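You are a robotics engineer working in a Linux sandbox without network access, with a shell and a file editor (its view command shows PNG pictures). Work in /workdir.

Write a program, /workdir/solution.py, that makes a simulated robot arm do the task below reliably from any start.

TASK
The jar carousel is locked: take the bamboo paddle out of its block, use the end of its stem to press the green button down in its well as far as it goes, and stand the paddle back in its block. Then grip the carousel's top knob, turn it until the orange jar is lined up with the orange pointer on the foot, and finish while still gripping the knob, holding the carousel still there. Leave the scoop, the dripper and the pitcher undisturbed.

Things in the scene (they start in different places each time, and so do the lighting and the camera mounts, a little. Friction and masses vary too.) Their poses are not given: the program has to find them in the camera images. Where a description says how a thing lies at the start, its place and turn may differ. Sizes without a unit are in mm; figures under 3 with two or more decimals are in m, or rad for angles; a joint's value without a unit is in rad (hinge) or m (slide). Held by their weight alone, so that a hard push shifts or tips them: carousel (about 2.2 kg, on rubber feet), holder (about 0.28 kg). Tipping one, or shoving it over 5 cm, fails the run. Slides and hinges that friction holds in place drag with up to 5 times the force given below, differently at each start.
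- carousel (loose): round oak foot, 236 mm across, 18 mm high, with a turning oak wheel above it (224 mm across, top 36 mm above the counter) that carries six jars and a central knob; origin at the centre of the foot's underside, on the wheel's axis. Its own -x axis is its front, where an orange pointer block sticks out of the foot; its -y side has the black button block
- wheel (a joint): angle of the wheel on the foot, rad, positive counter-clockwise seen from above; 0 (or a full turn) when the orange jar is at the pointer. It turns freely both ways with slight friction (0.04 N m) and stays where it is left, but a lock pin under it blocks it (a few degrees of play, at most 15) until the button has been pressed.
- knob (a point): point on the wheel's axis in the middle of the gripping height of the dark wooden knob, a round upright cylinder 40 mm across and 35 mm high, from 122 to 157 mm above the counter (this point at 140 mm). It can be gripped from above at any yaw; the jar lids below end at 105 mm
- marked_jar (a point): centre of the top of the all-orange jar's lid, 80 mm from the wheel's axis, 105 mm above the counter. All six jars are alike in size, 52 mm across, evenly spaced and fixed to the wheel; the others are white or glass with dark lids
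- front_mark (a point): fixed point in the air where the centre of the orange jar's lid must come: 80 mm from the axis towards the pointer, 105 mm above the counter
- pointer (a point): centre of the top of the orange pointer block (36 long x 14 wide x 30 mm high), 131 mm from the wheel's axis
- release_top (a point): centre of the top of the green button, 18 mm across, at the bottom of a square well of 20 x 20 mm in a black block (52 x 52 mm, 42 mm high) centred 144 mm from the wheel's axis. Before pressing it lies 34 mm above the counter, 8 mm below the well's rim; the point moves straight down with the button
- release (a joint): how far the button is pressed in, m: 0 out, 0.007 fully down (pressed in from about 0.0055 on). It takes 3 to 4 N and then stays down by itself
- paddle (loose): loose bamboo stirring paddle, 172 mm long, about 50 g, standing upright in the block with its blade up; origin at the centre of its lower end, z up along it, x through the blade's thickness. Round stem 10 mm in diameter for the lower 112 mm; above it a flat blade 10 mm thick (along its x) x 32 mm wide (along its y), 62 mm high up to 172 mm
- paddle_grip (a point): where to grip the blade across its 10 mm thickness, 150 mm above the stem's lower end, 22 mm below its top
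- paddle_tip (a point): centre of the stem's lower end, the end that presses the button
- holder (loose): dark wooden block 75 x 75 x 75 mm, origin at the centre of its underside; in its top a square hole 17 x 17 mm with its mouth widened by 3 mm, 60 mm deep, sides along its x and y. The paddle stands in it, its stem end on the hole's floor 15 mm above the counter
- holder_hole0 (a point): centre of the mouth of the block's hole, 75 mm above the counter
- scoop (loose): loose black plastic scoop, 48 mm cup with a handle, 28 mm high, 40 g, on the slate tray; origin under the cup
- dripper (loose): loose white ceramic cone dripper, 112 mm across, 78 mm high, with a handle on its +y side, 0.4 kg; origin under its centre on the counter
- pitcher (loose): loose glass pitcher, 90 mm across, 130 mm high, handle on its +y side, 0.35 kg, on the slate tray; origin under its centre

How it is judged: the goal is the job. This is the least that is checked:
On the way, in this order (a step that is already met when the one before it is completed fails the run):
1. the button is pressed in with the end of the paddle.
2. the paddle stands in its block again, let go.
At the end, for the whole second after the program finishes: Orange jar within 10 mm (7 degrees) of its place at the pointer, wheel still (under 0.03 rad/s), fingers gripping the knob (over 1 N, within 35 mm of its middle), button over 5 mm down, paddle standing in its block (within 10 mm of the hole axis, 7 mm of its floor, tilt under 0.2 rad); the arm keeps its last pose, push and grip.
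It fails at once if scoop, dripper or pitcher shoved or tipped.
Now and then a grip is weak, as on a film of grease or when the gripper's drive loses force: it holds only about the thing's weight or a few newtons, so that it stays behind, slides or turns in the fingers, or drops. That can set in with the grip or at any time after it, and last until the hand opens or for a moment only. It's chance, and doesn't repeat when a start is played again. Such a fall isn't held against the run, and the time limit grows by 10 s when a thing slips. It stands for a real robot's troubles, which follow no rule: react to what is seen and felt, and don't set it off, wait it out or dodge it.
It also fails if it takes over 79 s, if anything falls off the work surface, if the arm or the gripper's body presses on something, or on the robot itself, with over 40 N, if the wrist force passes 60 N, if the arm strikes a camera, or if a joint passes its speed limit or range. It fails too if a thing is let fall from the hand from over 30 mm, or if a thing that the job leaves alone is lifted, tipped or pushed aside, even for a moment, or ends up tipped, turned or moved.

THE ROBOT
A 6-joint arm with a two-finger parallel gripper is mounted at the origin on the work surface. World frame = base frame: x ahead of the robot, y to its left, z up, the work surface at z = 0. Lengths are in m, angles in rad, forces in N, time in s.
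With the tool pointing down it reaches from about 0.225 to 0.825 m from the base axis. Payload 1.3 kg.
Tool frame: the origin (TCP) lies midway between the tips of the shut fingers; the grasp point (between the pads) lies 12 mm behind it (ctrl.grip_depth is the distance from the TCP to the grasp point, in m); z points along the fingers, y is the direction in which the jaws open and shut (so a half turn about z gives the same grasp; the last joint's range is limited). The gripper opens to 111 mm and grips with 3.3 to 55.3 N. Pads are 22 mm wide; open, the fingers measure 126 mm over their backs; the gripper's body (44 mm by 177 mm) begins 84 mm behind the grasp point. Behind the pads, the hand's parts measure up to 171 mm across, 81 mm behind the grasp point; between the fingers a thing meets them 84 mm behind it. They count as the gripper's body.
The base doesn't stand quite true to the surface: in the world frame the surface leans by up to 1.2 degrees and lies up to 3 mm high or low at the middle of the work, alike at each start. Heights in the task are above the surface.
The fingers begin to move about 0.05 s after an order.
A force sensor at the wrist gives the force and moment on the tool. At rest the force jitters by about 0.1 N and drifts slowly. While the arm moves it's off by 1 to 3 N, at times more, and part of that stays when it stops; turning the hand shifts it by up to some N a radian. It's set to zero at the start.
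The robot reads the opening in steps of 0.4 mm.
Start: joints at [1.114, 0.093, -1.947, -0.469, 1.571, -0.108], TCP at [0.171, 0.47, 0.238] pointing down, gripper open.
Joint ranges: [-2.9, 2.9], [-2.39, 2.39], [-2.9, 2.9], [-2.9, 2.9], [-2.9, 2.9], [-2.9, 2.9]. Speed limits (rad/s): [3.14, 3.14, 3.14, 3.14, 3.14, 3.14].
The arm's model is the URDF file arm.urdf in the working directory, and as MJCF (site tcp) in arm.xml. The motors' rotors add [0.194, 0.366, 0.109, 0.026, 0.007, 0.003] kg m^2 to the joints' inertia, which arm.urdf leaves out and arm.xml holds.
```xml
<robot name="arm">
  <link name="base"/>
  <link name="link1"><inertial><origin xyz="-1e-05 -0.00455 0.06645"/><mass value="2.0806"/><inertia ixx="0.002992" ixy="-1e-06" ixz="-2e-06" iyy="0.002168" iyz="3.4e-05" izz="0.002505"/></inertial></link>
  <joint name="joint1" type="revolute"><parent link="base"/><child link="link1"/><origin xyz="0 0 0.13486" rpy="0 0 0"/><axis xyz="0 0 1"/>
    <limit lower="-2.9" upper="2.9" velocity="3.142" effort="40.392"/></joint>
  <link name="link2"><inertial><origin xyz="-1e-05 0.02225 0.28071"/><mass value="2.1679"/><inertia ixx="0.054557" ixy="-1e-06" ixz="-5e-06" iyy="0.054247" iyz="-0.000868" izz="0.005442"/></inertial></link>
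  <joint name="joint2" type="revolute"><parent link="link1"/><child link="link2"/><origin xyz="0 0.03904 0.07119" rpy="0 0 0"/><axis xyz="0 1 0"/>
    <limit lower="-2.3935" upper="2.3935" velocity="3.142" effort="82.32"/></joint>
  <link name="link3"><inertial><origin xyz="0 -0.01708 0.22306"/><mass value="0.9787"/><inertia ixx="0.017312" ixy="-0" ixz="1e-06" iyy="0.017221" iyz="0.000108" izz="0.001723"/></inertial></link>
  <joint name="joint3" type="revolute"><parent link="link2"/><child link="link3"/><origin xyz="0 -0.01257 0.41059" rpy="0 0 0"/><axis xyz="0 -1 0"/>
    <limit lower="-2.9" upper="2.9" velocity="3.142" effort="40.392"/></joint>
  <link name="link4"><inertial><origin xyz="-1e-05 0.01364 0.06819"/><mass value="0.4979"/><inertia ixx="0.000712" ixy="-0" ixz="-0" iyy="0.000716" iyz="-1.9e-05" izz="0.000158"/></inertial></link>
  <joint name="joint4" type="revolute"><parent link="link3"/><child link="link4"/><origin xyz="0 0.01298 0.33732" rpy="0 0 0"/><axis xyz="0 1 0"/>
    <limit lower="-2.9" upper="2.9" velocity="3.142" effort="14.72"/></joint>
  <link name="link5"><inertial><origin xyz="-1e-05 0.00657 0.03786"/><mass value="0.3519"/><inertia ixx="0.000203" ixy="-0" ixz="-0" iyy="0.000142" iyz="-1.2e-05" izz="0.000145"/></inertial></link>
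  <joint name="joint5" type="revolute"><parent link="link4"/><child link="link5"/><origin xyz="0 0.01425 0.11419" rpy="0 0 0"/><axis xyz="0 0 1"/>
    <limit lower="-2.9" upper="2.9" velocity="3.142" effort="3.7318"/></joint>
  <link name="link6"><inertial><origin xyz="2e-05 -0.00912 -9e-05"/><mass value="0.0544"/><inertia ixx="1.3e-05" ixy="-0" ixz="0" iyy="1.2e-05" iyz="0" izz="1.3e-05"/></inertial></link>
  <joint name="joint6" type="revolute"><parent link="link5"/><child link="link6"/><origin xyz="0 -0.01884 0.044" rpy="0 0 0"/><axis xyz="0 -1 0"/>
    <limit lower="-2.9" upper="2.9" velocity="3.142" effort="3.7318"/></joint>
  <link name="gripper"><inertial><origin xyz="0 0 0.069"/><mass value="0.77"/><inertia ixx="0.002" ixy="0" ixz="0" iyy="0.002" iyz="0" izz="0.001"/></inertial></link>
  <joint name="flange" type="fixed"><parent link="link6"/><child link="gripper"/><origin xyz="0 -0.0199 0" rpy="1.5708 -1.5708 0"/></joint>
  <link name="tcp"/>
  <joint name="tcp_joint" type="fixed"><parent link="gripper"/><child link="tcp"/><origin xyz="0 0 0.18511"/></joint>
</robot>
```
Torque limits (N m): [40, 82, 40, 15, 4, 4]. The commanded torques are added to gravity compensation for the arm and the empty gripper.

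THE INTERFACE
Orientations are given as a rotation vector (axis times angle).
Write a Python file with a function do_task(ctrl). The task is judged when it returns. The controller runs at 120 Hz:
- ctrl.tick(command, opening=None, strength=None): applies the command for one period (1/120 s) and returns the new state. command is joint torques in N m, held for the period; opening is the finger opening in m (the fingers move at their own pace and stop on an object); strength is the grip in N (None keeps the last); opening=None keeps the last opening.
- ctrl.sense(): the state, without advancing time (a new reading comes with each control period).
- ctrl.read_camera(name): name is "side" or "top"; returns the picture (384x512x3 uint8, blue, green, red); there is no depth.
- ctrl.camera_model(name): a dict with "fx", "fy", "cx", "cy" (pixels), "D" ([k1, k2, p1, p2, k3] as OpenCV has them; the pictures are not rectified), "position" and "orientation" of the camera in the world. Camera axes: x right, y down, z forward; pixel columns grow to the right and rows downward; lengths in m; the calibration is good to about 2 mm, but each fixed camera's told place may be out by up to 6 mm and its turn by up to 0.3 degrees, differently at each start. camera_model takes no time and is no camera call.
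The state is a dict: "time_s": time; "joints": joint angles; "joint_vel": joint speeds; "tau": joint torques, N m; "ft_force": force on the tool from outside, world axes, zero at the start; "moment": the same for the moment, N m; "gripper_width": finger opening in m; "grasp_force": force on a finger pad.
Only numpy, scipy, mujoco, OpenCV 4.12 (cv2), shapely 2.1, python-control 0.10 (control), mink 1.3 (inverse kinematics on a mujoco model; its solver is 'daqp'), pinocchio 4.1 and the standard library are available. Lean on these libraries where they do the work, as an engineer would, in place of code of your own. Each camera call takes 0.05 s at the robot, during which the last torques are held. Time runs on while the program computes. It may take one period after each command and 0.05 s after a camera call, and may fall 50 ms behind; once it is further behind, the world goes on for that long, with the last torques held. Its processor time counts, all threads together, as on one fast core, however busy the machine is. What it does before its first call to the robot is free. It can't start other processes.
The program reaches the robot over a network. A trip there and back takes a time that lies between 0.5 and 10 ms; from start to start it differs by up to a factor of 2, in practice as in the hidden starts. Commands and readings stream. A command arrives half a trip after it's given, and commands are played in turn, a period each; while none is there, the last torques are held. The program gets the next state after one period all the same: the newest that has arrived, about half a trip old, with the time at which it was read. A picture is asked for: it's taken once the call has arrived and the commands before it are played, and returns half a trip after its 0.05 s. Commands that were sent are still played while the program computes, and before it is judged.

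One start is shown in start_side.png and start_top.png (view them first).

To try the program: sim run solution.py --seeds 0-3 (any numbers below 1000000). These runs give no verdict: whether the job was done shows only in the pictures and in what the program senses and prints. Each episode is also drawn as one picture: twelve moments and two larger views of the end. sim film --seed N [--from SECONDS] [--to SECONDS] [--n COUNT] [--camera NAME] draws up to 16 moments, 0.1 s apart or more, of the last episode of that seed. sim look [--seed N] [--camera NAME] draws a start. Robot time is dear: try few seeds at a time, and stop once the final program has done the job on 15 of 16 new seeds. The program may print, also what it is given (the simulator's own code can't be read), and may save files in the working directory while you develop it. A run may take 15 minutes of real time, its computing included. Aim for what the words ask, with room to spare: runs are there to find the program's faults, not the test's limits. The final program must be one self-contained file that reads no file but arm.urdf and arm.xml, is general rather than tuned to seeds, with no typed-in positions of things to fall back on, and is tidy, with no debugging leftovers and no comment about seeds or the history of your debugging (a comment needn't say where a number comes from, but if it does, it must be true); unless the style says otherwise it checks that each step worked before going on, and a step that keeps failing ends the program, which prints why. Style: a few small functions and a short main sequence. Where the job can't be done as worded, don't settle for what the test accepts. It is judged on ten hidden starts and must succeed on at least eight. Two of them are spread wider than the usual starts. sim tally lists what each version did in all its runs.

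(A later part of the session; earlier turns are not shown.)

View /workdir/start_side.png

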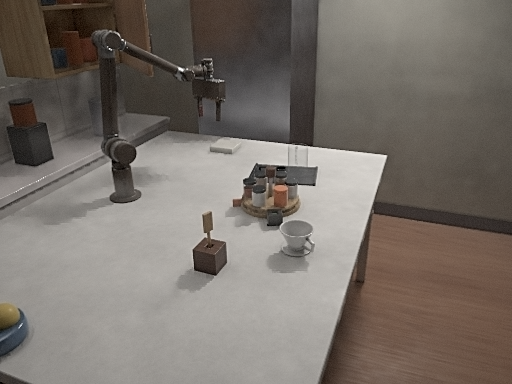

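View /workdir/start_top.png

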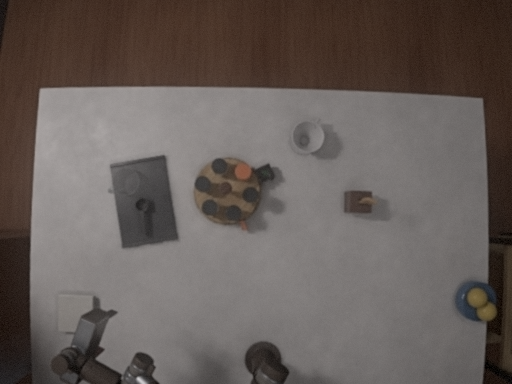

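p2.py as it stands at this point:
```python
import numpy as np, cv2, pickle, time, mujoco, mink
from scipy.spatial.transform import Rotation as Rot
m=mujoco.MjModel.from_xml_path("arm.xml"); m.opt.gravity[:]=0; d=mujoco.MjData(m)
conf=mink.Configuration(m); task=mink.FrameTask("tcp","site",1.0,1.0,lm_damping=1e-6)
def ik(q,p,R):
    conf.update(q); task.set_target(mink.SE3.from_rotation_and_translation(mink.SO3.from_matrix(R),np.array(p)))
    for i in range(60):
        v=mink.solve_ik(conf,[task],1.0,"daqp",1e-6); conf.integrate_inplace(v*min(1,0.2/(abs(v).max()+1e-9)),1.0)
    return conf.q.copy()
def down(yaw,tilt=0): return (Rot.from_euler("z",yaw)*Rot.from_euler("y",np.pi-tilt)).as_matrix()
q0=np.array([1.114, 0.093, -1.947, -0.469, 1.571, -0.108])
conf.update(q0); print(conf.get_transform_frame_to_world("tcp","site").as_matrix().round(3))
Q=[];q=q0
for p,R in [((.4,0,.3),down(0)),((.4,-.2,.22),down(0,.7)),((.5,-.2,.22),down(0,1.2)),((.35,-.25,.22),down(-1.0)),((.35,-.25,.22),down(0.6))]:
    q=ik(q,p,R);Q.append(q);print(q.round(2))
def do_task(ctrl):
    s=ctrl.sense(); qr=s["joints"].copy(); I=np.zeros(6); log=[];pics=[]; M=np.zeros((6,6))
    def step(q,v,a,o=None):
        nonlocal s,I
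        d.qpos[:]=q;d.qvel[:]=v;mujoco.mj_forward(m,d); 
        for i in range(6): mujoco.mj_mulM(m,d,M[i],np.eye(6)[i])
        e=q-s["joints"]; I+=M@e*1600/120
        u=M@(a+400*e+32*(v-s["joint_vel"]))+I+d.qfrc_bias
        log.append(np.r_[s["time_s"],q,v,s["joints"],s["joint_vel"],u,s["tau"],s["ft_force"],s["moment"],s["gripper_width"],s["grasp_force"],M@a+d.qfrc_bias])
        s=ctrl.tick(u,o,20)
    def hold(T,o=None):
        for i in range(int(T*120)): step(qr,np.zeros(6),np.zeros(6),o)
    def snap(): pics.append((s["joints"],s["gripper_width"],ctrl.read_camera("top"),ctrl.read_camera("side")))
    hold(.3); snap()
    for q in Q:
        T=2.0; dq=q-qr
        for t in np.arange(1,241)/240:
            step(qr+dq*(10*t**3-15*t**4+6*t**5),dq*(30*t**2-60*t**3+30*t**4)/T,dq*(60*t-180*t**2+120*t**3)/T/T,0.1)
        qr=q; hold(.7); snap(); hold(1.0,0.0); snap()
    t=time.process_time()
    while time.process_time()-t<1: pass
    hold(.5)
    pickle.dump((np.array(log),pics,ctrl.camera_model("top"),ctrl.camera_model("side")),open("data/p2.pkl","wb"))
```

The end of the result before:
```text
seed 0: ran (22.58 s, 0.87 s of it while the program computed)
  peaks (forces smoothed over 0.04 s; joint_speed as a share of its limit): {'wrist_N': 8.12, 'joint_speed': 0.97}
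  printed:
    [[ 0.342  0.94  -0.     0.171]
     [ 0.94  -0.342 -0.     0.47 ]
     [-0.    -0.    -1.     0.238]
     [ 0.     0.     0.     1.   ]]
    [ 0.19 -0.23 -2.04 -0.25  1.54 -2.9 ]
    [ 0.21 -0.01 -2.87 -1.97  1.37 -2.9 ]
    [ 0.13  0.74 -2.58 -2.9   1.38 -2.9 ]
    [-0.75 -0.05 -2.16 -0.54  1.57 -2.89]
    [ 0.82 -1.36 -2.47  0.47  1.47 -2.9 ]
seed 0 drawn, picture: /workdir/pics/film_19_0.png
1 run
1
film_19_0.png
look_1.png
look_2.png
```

```bash
cd /workdir; cat > pl.py <<'E'
import pickle,numpy as np,matplotlib; matplotlib.use("Agg"); import matplotlib.pyplot as P
L,pics,*_=pickle.load(open("data/p2.pkl","rb"))
t=L[:,0];qr,vr,q,v,u,tau=[L[:,1+6*i:7+6*i] for i in range(6)];F=L[:,37:40];ff=L[:,45:51]
f,a=P.subplots(7,3,figsize=(20,16))
for j in range(6):
    a[j,0].plot(t,(qr-q)[:,j]);a[j,1].plot(t,u[:,j]-ff[:,j]);a[j,2].plot(v[:,j],u[:,j]-ff[:,j],'.',ms=2)
a[6,0].plot(t,F);a[6,1].plot(t,L[:,43]);a[6,2].plot(t,v)
P.tight_layout();P.savefig("pl.png",dpi=90)
print(np.unique(np.diff(t).round(4),return_counts=True))
E
python pl.py
```

View /workdir/pl.png

View /workdir/pics/film_19_0.png

```text
(array([0.0083, 0.0084, 0.1083, 0.1084, 0.1167, 0.975 ]), array([1538,  766,    4,    4,    2,    1]))
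```

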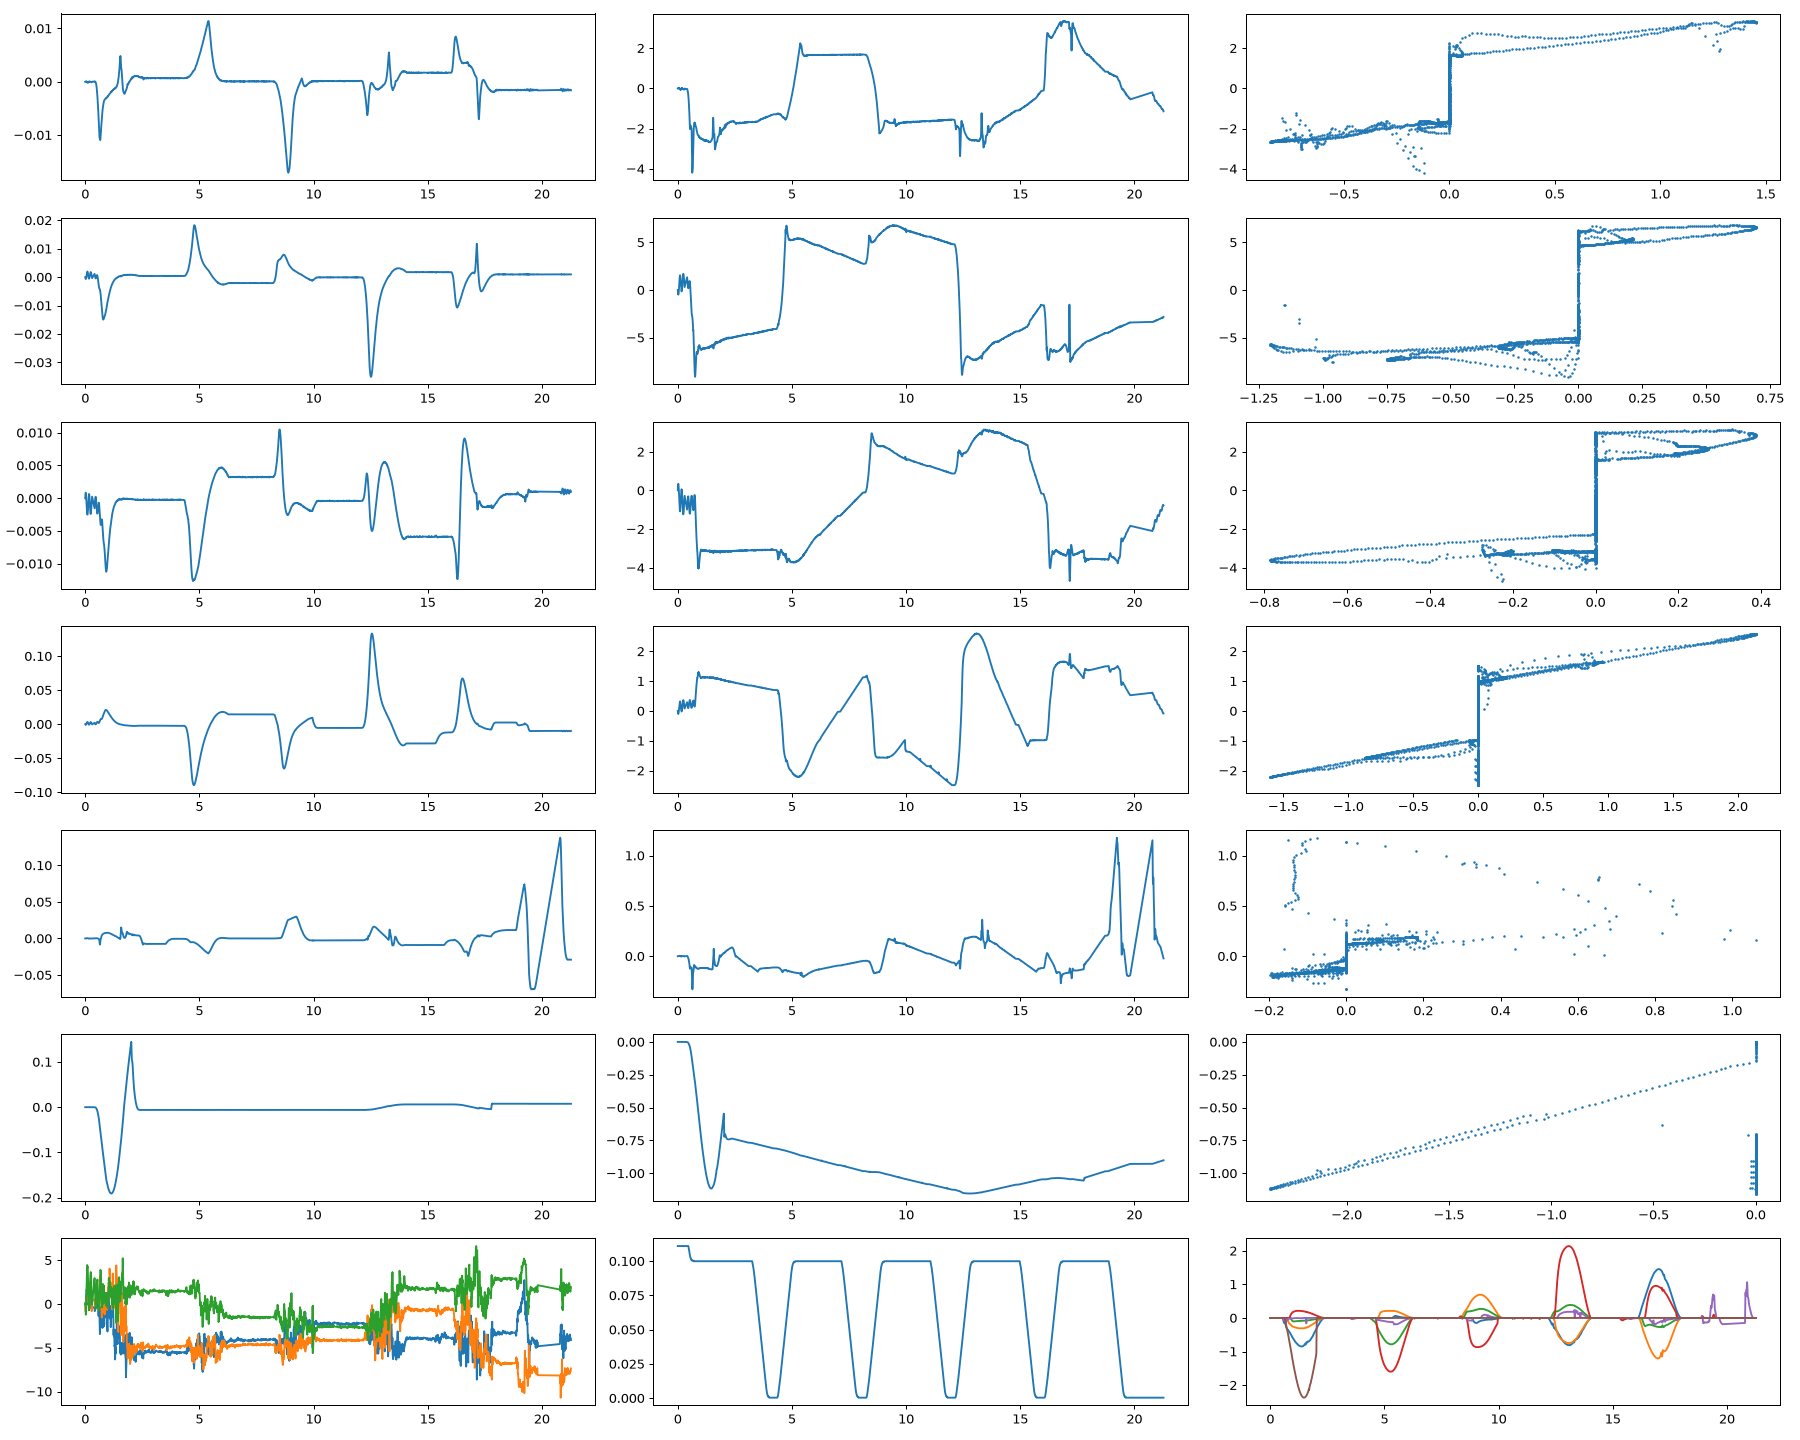

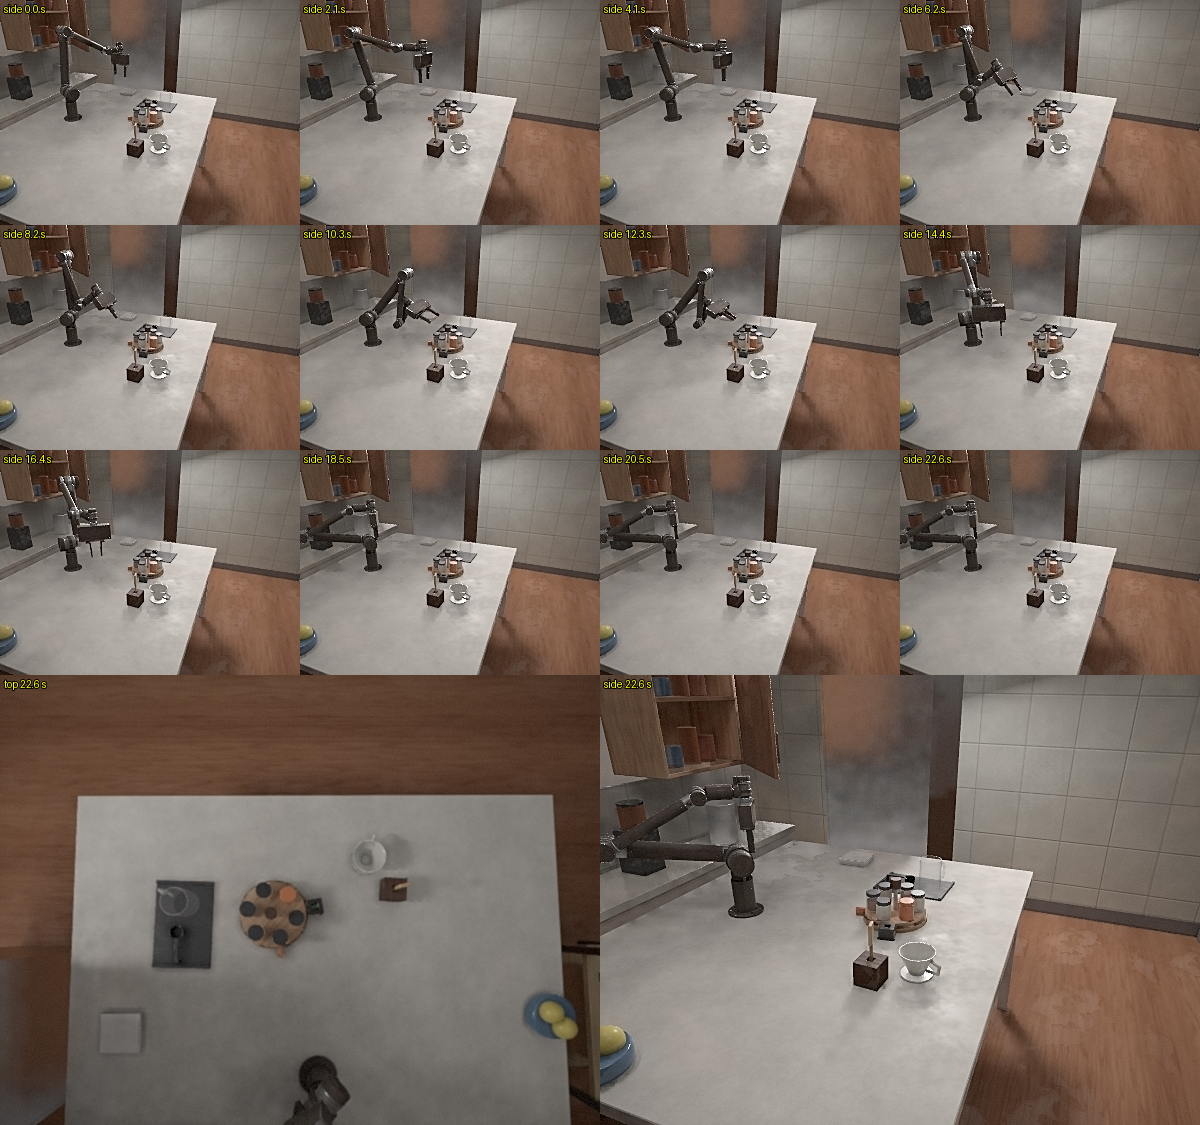

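```bash
cd /workdir; cat > pl2.py <<'E'
import pickle,numpy as np,matplotlib; matplotlib.use("Agg"); import matplotlib.pyplot as P
L,pics,*_=pickle.load(open("data/p2.pkl","rb"))
t=L[:,0];qr,vr,q,v,u,tau=[L[:,1+6*i:7+6*i] for i in range(6)];F=L[:,37:40];ff=L[:,45:51]
print(q[:3],v[:3],tau[:3])
f,a=P.subplots(5,3,figsize=(20,14)); n=150
for j in range(5):
    a[j,0].plot(t[:n],(q-qr)[:n,j],'.-');a[j,1].plot(t[:n],v[:n,j],'.-');a[j,1].plot(t[:n],np.gradient(q[:n,j],t[:n]));a[j,2].plot(t[:n],u[:n,j]);a[j,2].plot(t[:n],tau[:n,j]-tau[0,j])
P.tight_layout();P.savefig("pl.png",dpi=90)
import cv2
ims=[]
for i in (1,2,3,4,5,6,7,8):
    ims.append(np.vstack([pics[i][2][170:330,220:380],pics[i][3][70:230,120:280]]))
ims=[cv2.resize(i,None,fx=3,fy=3,interpolation=cv2.INTER_CUBIC) for i in ims]
cv2.imwrite("z.png",np.vstack([np.hstack(ims[:4]),np.hstack(ims[4:])]))
E
python pl2.py
```

View /workdir/pl.png

View /workdir/z.png

```text
[[ 1.11343269  0.10493032 -1.95531836 -0.45777888  1.56824949 -0.10765615]
 [ 1.1134142   0.10525598 -1.95589039 -0.45715426  1.56832315 -0.10758876]
 [ 1.11340811  0.10550557 -1.95615559 -0.45673895  1.56819557 -0.10763091]] [[ 3.29218511e-04 -1.85002616e-04 -7.01688971e-04 -2.40593887e-04
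  -5.52087283e-04 -2.32438328e-05]
 [-3.79127227e-04 -2.09098389e-05 -5.99090590e-05  2.69738943e-04
  -4.82559005e-04 -4.38103436e-04]
 [-3.24314756e-04 -2.39273888e-04  3.61228687e-04 -6.53507690e-05
   1.23604475e-04 -9.76681041e-04]] [[ 2.48066034e-02 -1.05493926e+01  8.11682427e+00 -1.83094481e+00
  -3.82251384e-04  2.46970819e-03]
 [ 1.02777473e-02 -1.05388742e+01  8.94608303e+00 -2.11746536e+00
  -1.62856944e-02  3.24823613e-03]
 [ 3.05331769e-02 -1.07947078e+01  9.13902590e+00 -2.18480101e+00
   6.37938321e-03 -4.34329026e-04]]
```

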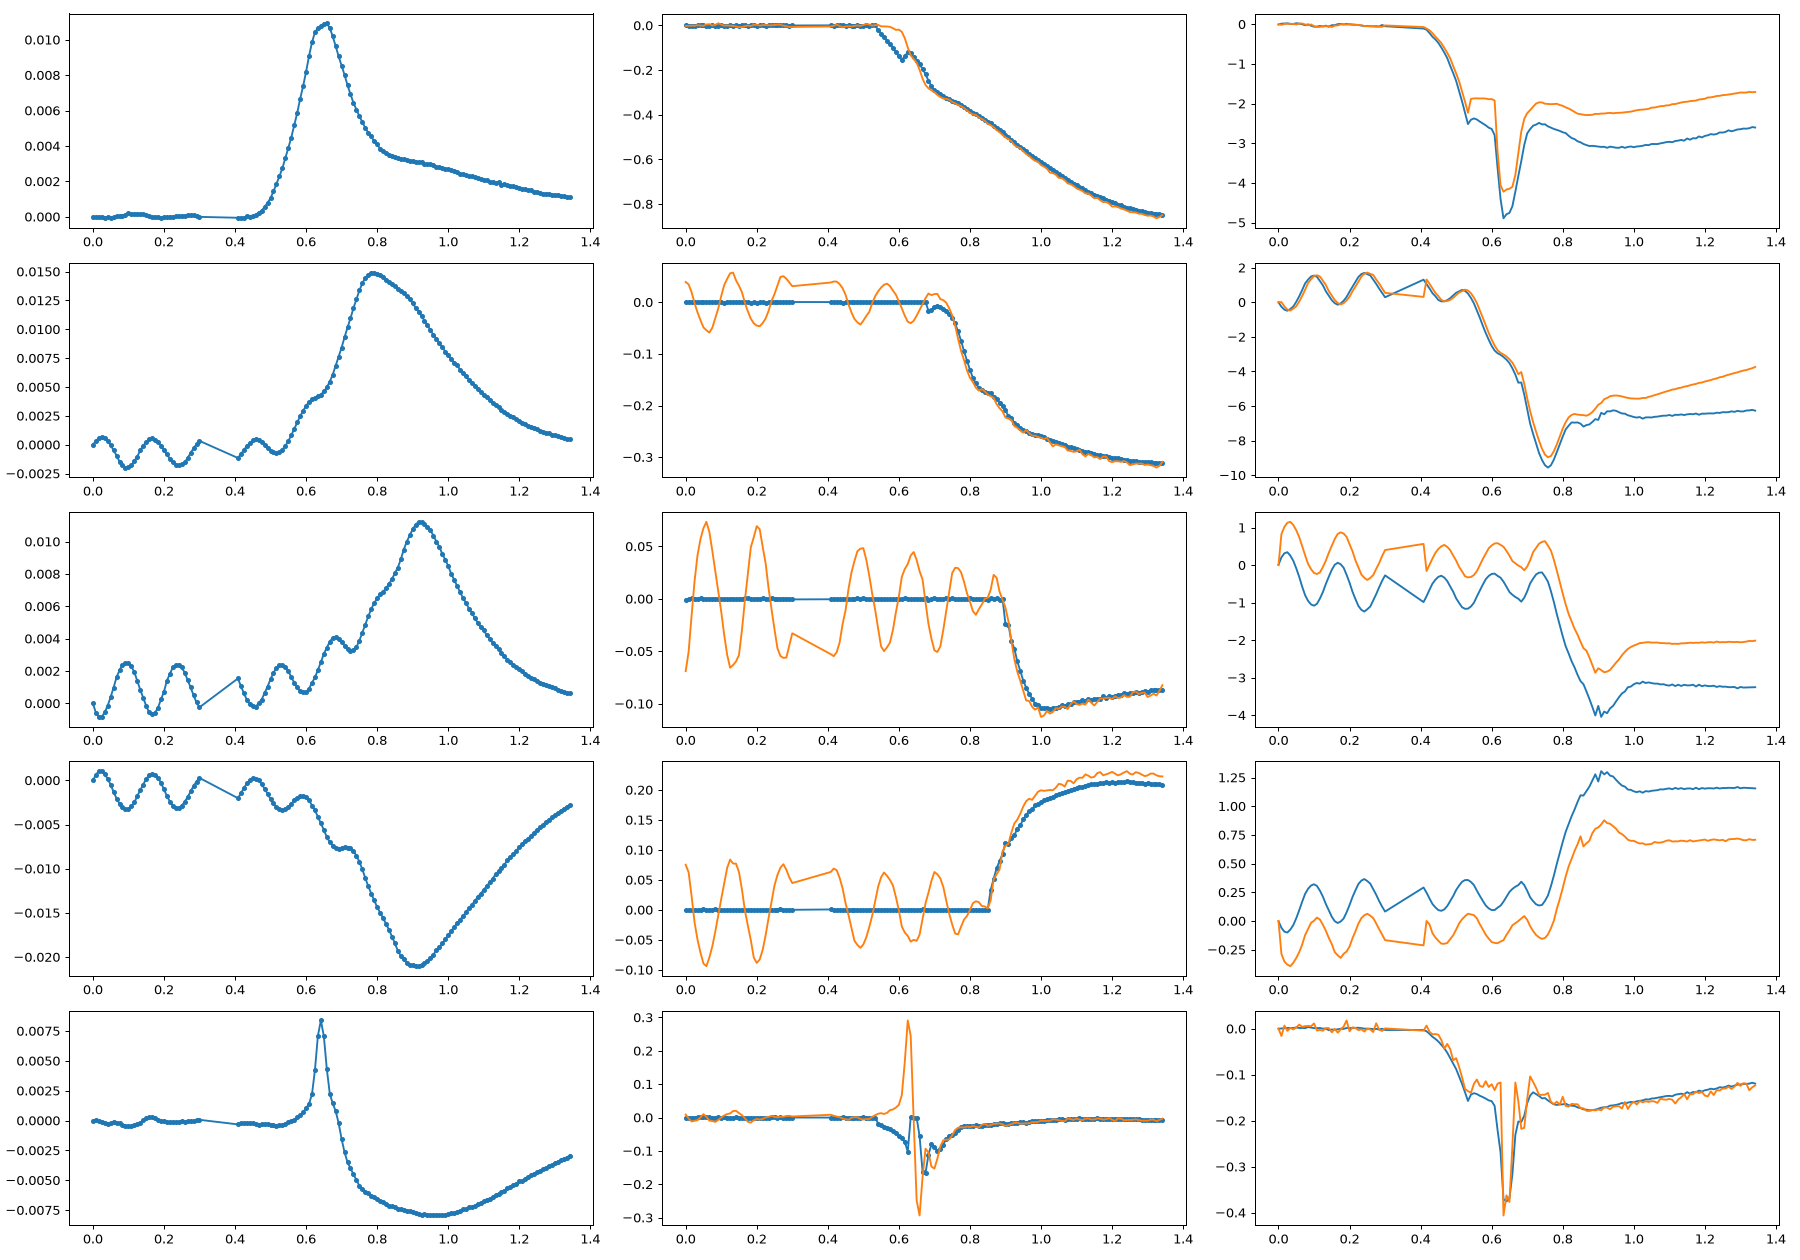

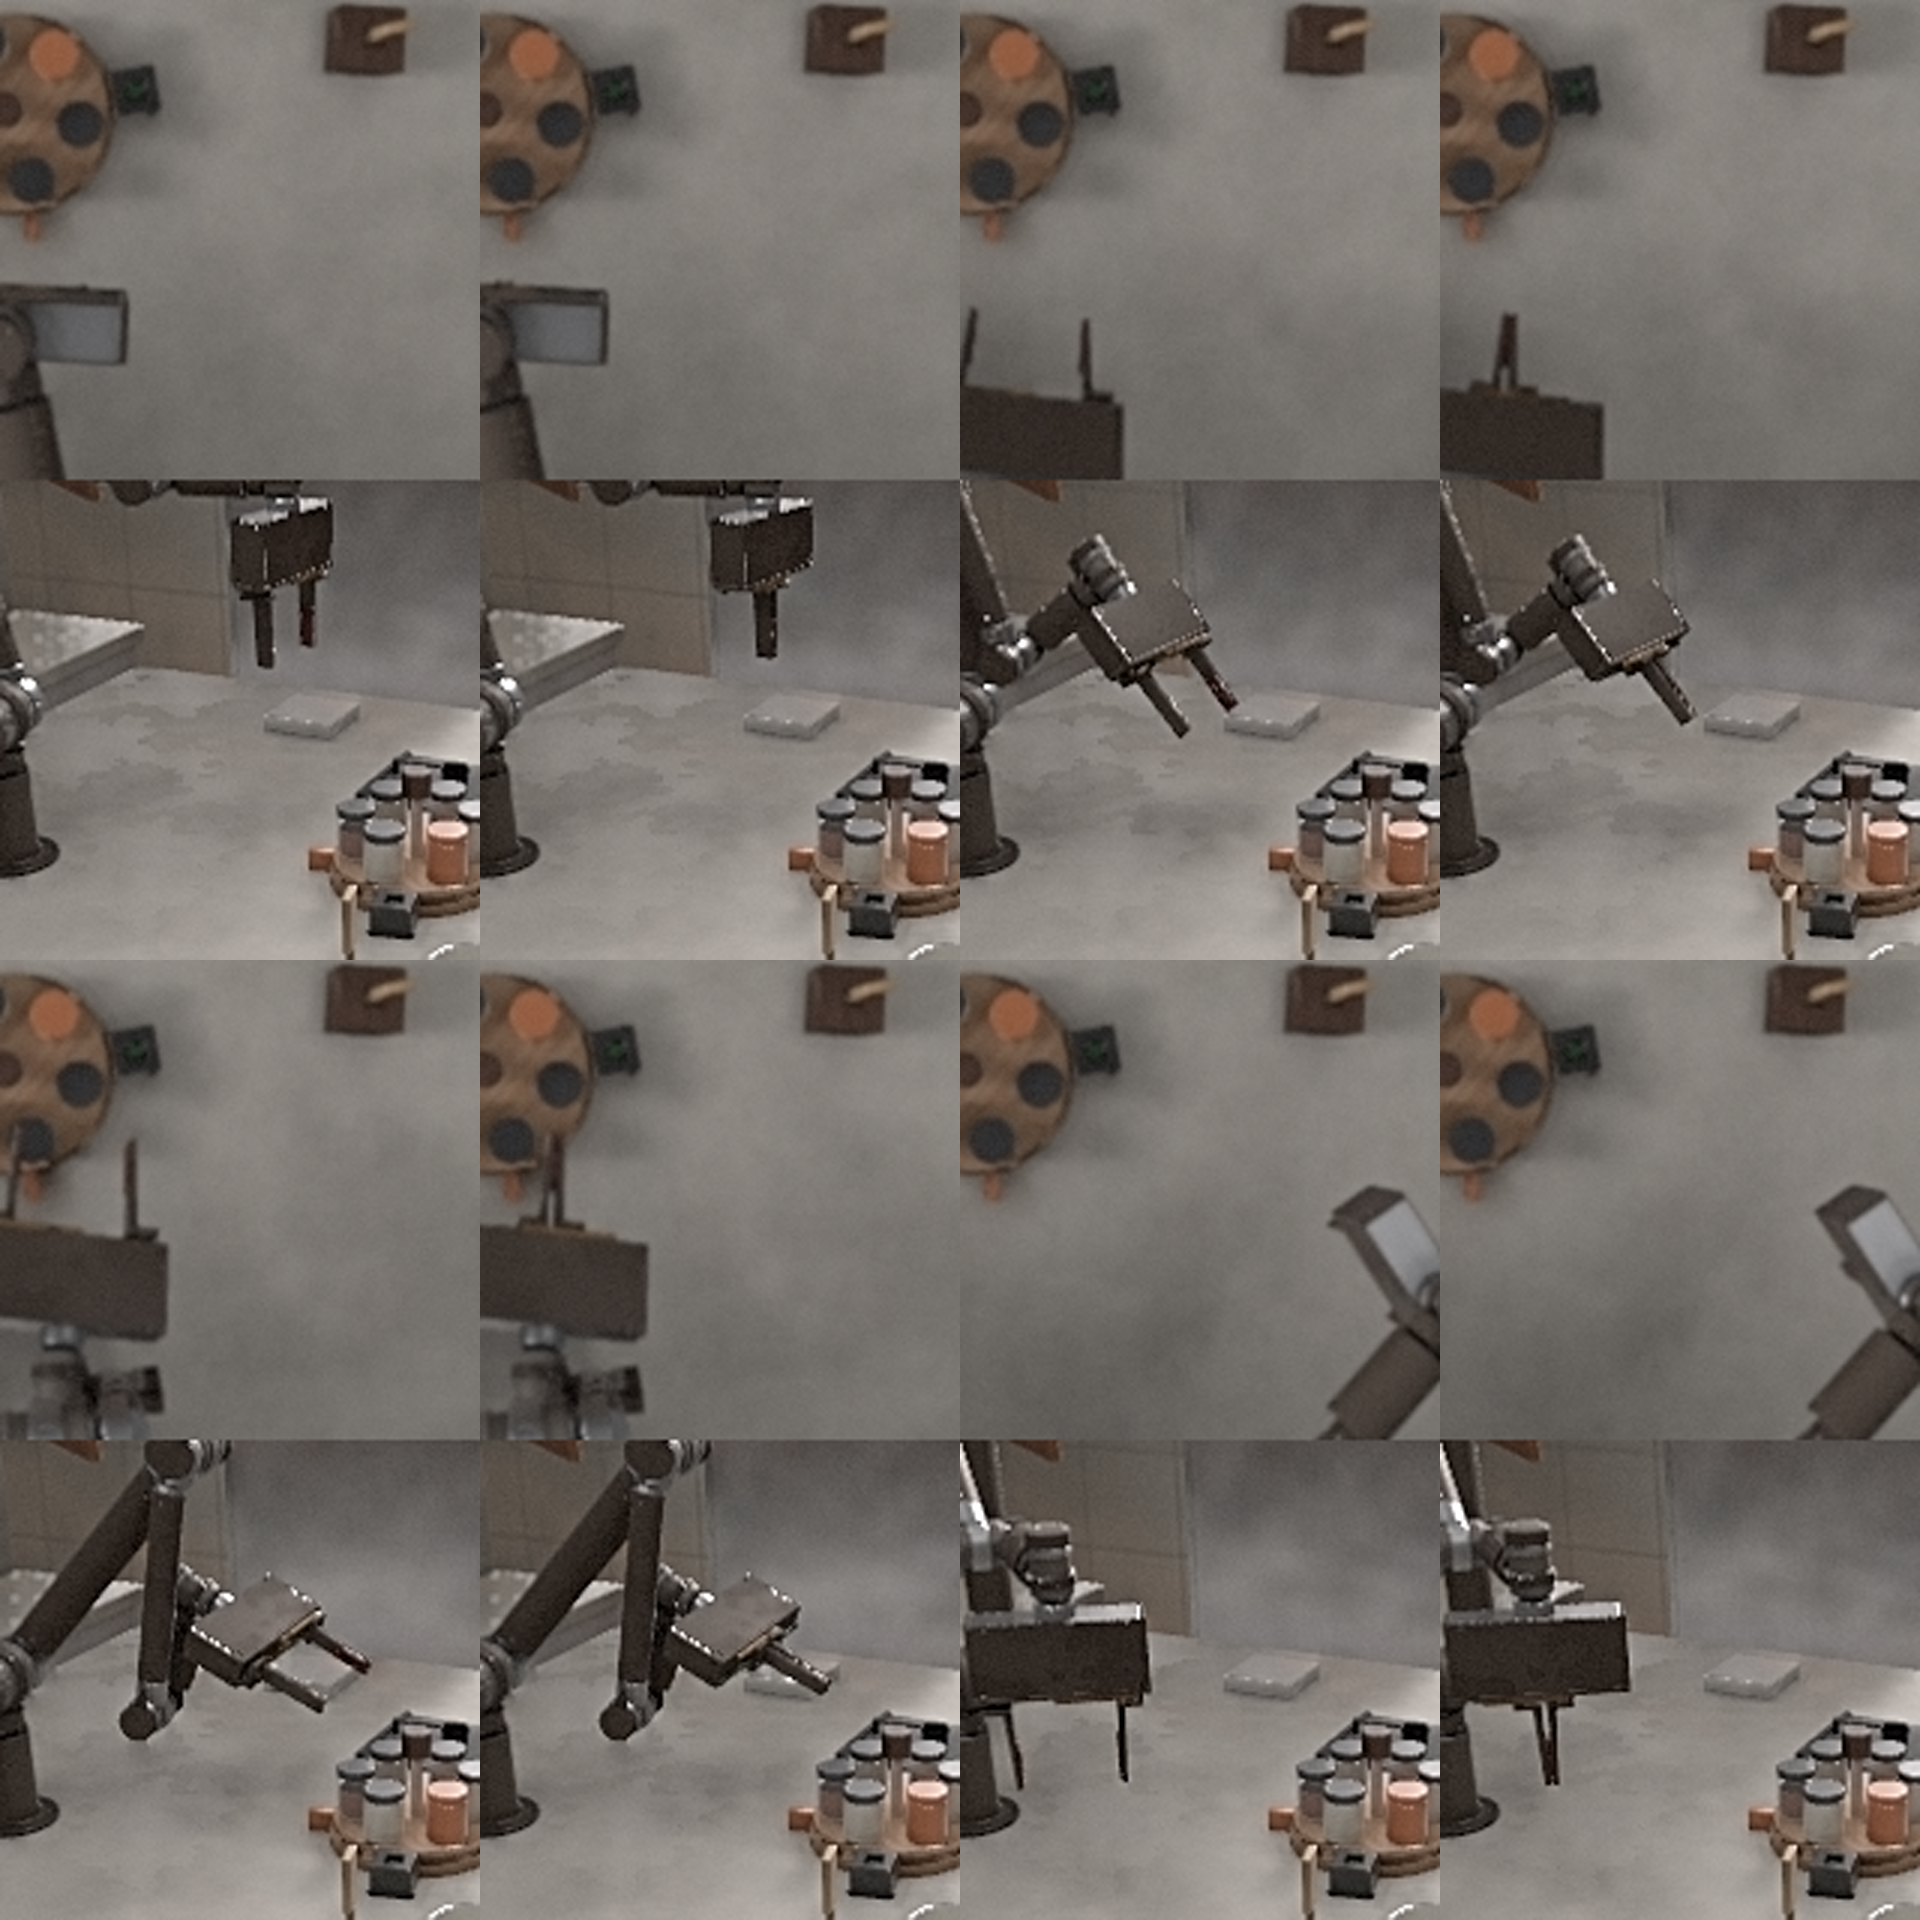

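```bash
cd /workdir; cat > part_arm.py <<'E'
import cv2
import mink
import mujoco
import numpy as np
from scipy.optimize import minimize
from scipy.spatial.transform import Rotation

cv2.setNumThreads(1)
DT = 1 / 120
X, Y, Z = np.eye(3)


class Failure(Exception):
    """A step did not work and cannot be put right."""


def turn(axis, angle):
    return Rotation.from_rotvec(np.multiply(axis, angle)).as_matrix()


def wrap(angle, period=2 * np.pi):
    return (angle + period / 2) % period - period / 2


def heading(vector):
    return np.arctan2(vector[1], vector[0])


def down(yaw):
    """Tool orientation with the fingers pointing down and the tool's x axis at this heading."""
    return turn(Z, yaw) @ turn(X, np.pi)


def ease(seconds):
    """Minimum-jerk progress from 0 to 1, one value a period."""
    t = np.linspace(0, 1, int(seconds / DT) + 2)[1:]
    return t ** 3 * (10 - 15 * t + 6 * t * t)


class Arm:
    """Position loop on the links around a PI speed loop on the motors, with feed-forward."""

    POSITION_GAIN = np.array([8., 8, 8, 10, 10, 10])
    SPEED_GAIN = np.array([20., 34, 12, 2.4, 0.6, 0.25])
    INTEGRAL_GAIN = SPEED_GAIN * [10, 10, 12, 15, 15, 15]
    DRY_FRICTION = np.array([1.5, 4.2, 2.0, 0.85, 0.10, 0.11])
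    VISCOUS_FRICTION = np.array([1.1, 2.3, 1.6, 0.7, 0.4, 0.4])

    def __init__(self, ctrl):
        self.ctrl = ctrl
        self.model = mujoco.MjModel.from_xml_path("arm.xml")
        self.model.opt.gravity[:] = 0
        self.data = mujoco.MjData(self.model)
        self.config = mink.Configuration(self.model)
        self.task = mink.FrameTask("tcp", "site", 1.0, 0.5)
        self.state = ctrl.sense()
        self.q, self.v, self.integral = self.state["joints"].copy(), np.zeros(6), np.zeros(6)

    def pose(self, q=None):
        """TCP position and orientation at joints q; by default, as measured."""
        self.data.qpos[:] = self.state["joints"] if q is None else q
        mujoco.mj_kinematics(self.model, self.data)
        return self.data.site_xpos[0].copy(), self.data.site_xmat[0].reshape(3, 3).copy()

    def solve(self, p, R, seed, steps):
        self.config.update(seed)
        self.task.set_target(mink.SE3.from_rotation_and_translation(mink.SO3.from_matrix(R), p))
        for _ in range(steps):
            step = mink.solve_ik(self.config, [self.task], 1.0, "daqp", 1e-6)
            self.config.integrate_inplace(step, 0.3 / max(0.3, abs(step).max()))
        return self.config.q.copy()

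    def joints_for(self, p, R):
        """Elbow-up joints for this pose, or None if it is out of reach."""
        roll = wrap(heading(p) - heading(R[:, 1]) - np.pi / 2)
        q = self.solve(p, R, np.array([heading(p), 0.1, -1.95, -0.48, np.pi / 2, np.clip(roll, -2.7, 2.7)]), 14)
        at, facing = self.pose(q)
        reached = np.linalg.norm(at - p) < 1e-3 and np.linalg.norm(facing - R) < 0.01
        return q if reached and (abs(q) < self.model.jnt_range[:, 1] - 0.1).all() else None

    def step(self, q):
        """Track the joint reference q for one period."""
        v = (q - self.q) / DT
        self.data.qpos[:], self.data.qvel[:] = q, v
        self.data.qacc[:] = np.clip((v - self.v) / DT, -10, 10)
        mujoco.mj_inverse(self.model, self.data)
        wanted = v + self.POSITION_GAIN * (self.q - self.state["joints"])
        lag = wanted - self.state["joint_vel"]
        self.integral += self.INTEGRAL_GAIN * lag * DT
        friction = self.DRY_FRICTION * np.tanh(wanted / 0.01) + self.VISCOUS_FRICTION * v
        self.q, self.v = q, v
        self.state = self.ctrl.tick(self.data.qfrc_inverse + self.SPEED_GAIN * lag + self.integral + friction)

    def hold(self, seconds):
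        self.v[:] = 0
        for _ in range(int(seconds / DT)):
            self.step(self.q)

    def rest(self):
        """Leave the arm to its gravity compensation and friction, so that it can be left unattended."""
        self.integral[:] = self.v[:] = 0
        self.state = self.ctrl.tick(np.zeros(6))

    def travel(self, q):
        start = self.q
        for s in ease(0.4 + (abs(q - start) / [0.9, 0.8, 0.8, 1.1, 1.1, 1.6]).max()):
            self.step(start + s * (q - start))

    def line(self, p, seconds, rotation=np.zeros(3), stop=lambda: False):
        start, R = self.pose(self.q)
        for s in ease(seconds):
            self.step(self.solve(start + s * (p - start), turn(rotation, s) @ R, self.q, 1))
            if stop():
                return True
        return False
E
cat > dbg.py <<'E'
import pickle
LOG=[];PICS=[]
_step=Arm.step
def step(self,q):
    _step(self,q); s=self.state
    p,R=self.pose(); pr,Rr=self.pose(self.q)
    LOG.append(np.r_[s["time_s"],self.q,s["joints"],s["joint_vel"],p,p+R[:,2]*.138-pr-Rr[:,2]*.138,s["ft_force"],s["moment"],s["gripper_width"],s["grasp_force"]])
Arm.step=step
E
cat > t3.py <<'E'
def do_task(ctrl):
    a=Arm(ctrl)
    def snap():
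        a.rest(); PICS.append((a.pose(),[ctrl.read_camera("top") for _ in range(2)],[ctrl.read_camera("side") for _ in range(2)])); q=a.state["joints"]; a.rest(); print("drift",(a.state["joints"]-q).round(4))
    snap(); ctrl.tick(np.zeros(6),0.0,10)
    for p,R in [((.40,-.12,.22),turn(X,.8)@down(np.pi/2)),((.40,-.12,.22),turn(X,-.9)@down(np.pi/2)),((.55,-.15,.22),turn(Y,-.7)@down(np.pi)),((.35,-.15,.22),turn(Y,.9)@down(np.pi)),((.40,-.12,.22),turn(X,.8)@down(np.pi)),((.40,-.12,.22),down(np.pi))]:
        q=a.joints_for(np.array(p),R); print(q)
        if q is None: continue
        a.travel(q); a.hold(.6); snap()
    p=np.array([.4,-.12,.22])
    a.line(p-Z*.1,1.2);a.hold(.5);a.line(p-Z*.13,2.5);a.hold(.5);a.line(p-Z*.13+Y*.018,.6);a.hold(.7);a.line(p-Z*.13+Y*.015+X*.003,.4);a.hold(.7);a.line(p,1);a.hold(.5);a.line(p,2.5,Z*2);a.hold(.5)
    pickle.dump((np.array(LOG),PICS,ctrl.camera_model("top"),ctrl.camera_model("side")),open("data/p3.pkl","wb"))
E
cat part_arm.py dbg.py t3.py > p3.py; sim run p3.py --seeds 1
cat > pl.py <<'E'
import sys,pickle,numpy as np,matplotlib; matplotlib.use("Agg"); import matplotlib.pyplot as P
L=pickle.load(open(sys.argv[1],"rb"))[0]
if len(sys.argv)>2: L=L[(L[:,0]>float(sys.argv[2]))&(L[:,0]<float(sys.argv[3]))]
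t=L[:,0]
f,a=P.subplots(7,1,figsize=(20,16),sharex=True)
for x,(n,y) in zip(a,[("qerr",L[:,7:13]-L[:,1:7]),("v",L[:,13:19]),("p",L[:,19:22]),("tip err mm",L[:,22:25]*1e3),("F",L[:,25:28]),("M",L[:,28:31]),("w,g",L[:,31:33]*[1000,1])]):
    x.plot(t,y);x.set_ylabel(n);x.grid();x.legend(range(1,7))
P.tight_layout();P.savefig("pl.png",dpi=90)
E
python pl.py data/p3.pkl
```

View /workdir/pl.png

```text
seed 1: ran (27.69 s)
  peaks (forces smoothed over 0.04 s; joint_speed as a share of its limit): {'wrist_N': 3.05, 'joint_speed': 0.84}
  printed:
    drift [-0.     -0.0018  0.0028 -0.0035 -0.0002  0.    ]
    [-0.72182834  0.12679948 -1.89953943  0.14186522  2.13939188 -2.47209819]
    drift [ 0.0002  0.0001  0.0002 -0.0003  0.0004 -0.    ]
    [ 0.00411816  0.0547014  -2.37801925 -0.85674076  0.67080699 -1.5641797 ]
    drift [-0.0004  0.0002  0.0001  0.0001 -0.0001 -0.    ]
    [-0.47851629  0.34795447 -2.29070209 -1.70987461  1.87197018  2.76389234]
    drift [ 0.0002 -0.0001  0.0001 -0.0002  0.0004  0.    ]
    None
    [-0.7218283   0.12680035 -1.89953611  0.14187377  2.1393913   2.24028753]
    drift [-0. -0.  0. -0.  0. -0.]
    [-0.42040232 -0.08440736 -2.18795974 -0.53275456  1.57079968  2.72118666]
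    drift [-0.     -0.0001  0.0003 -0.0004 -0.0001  0.    ]
seed 1 drawn, picture: /workdir/pics/film_20_1.png
1 run
```

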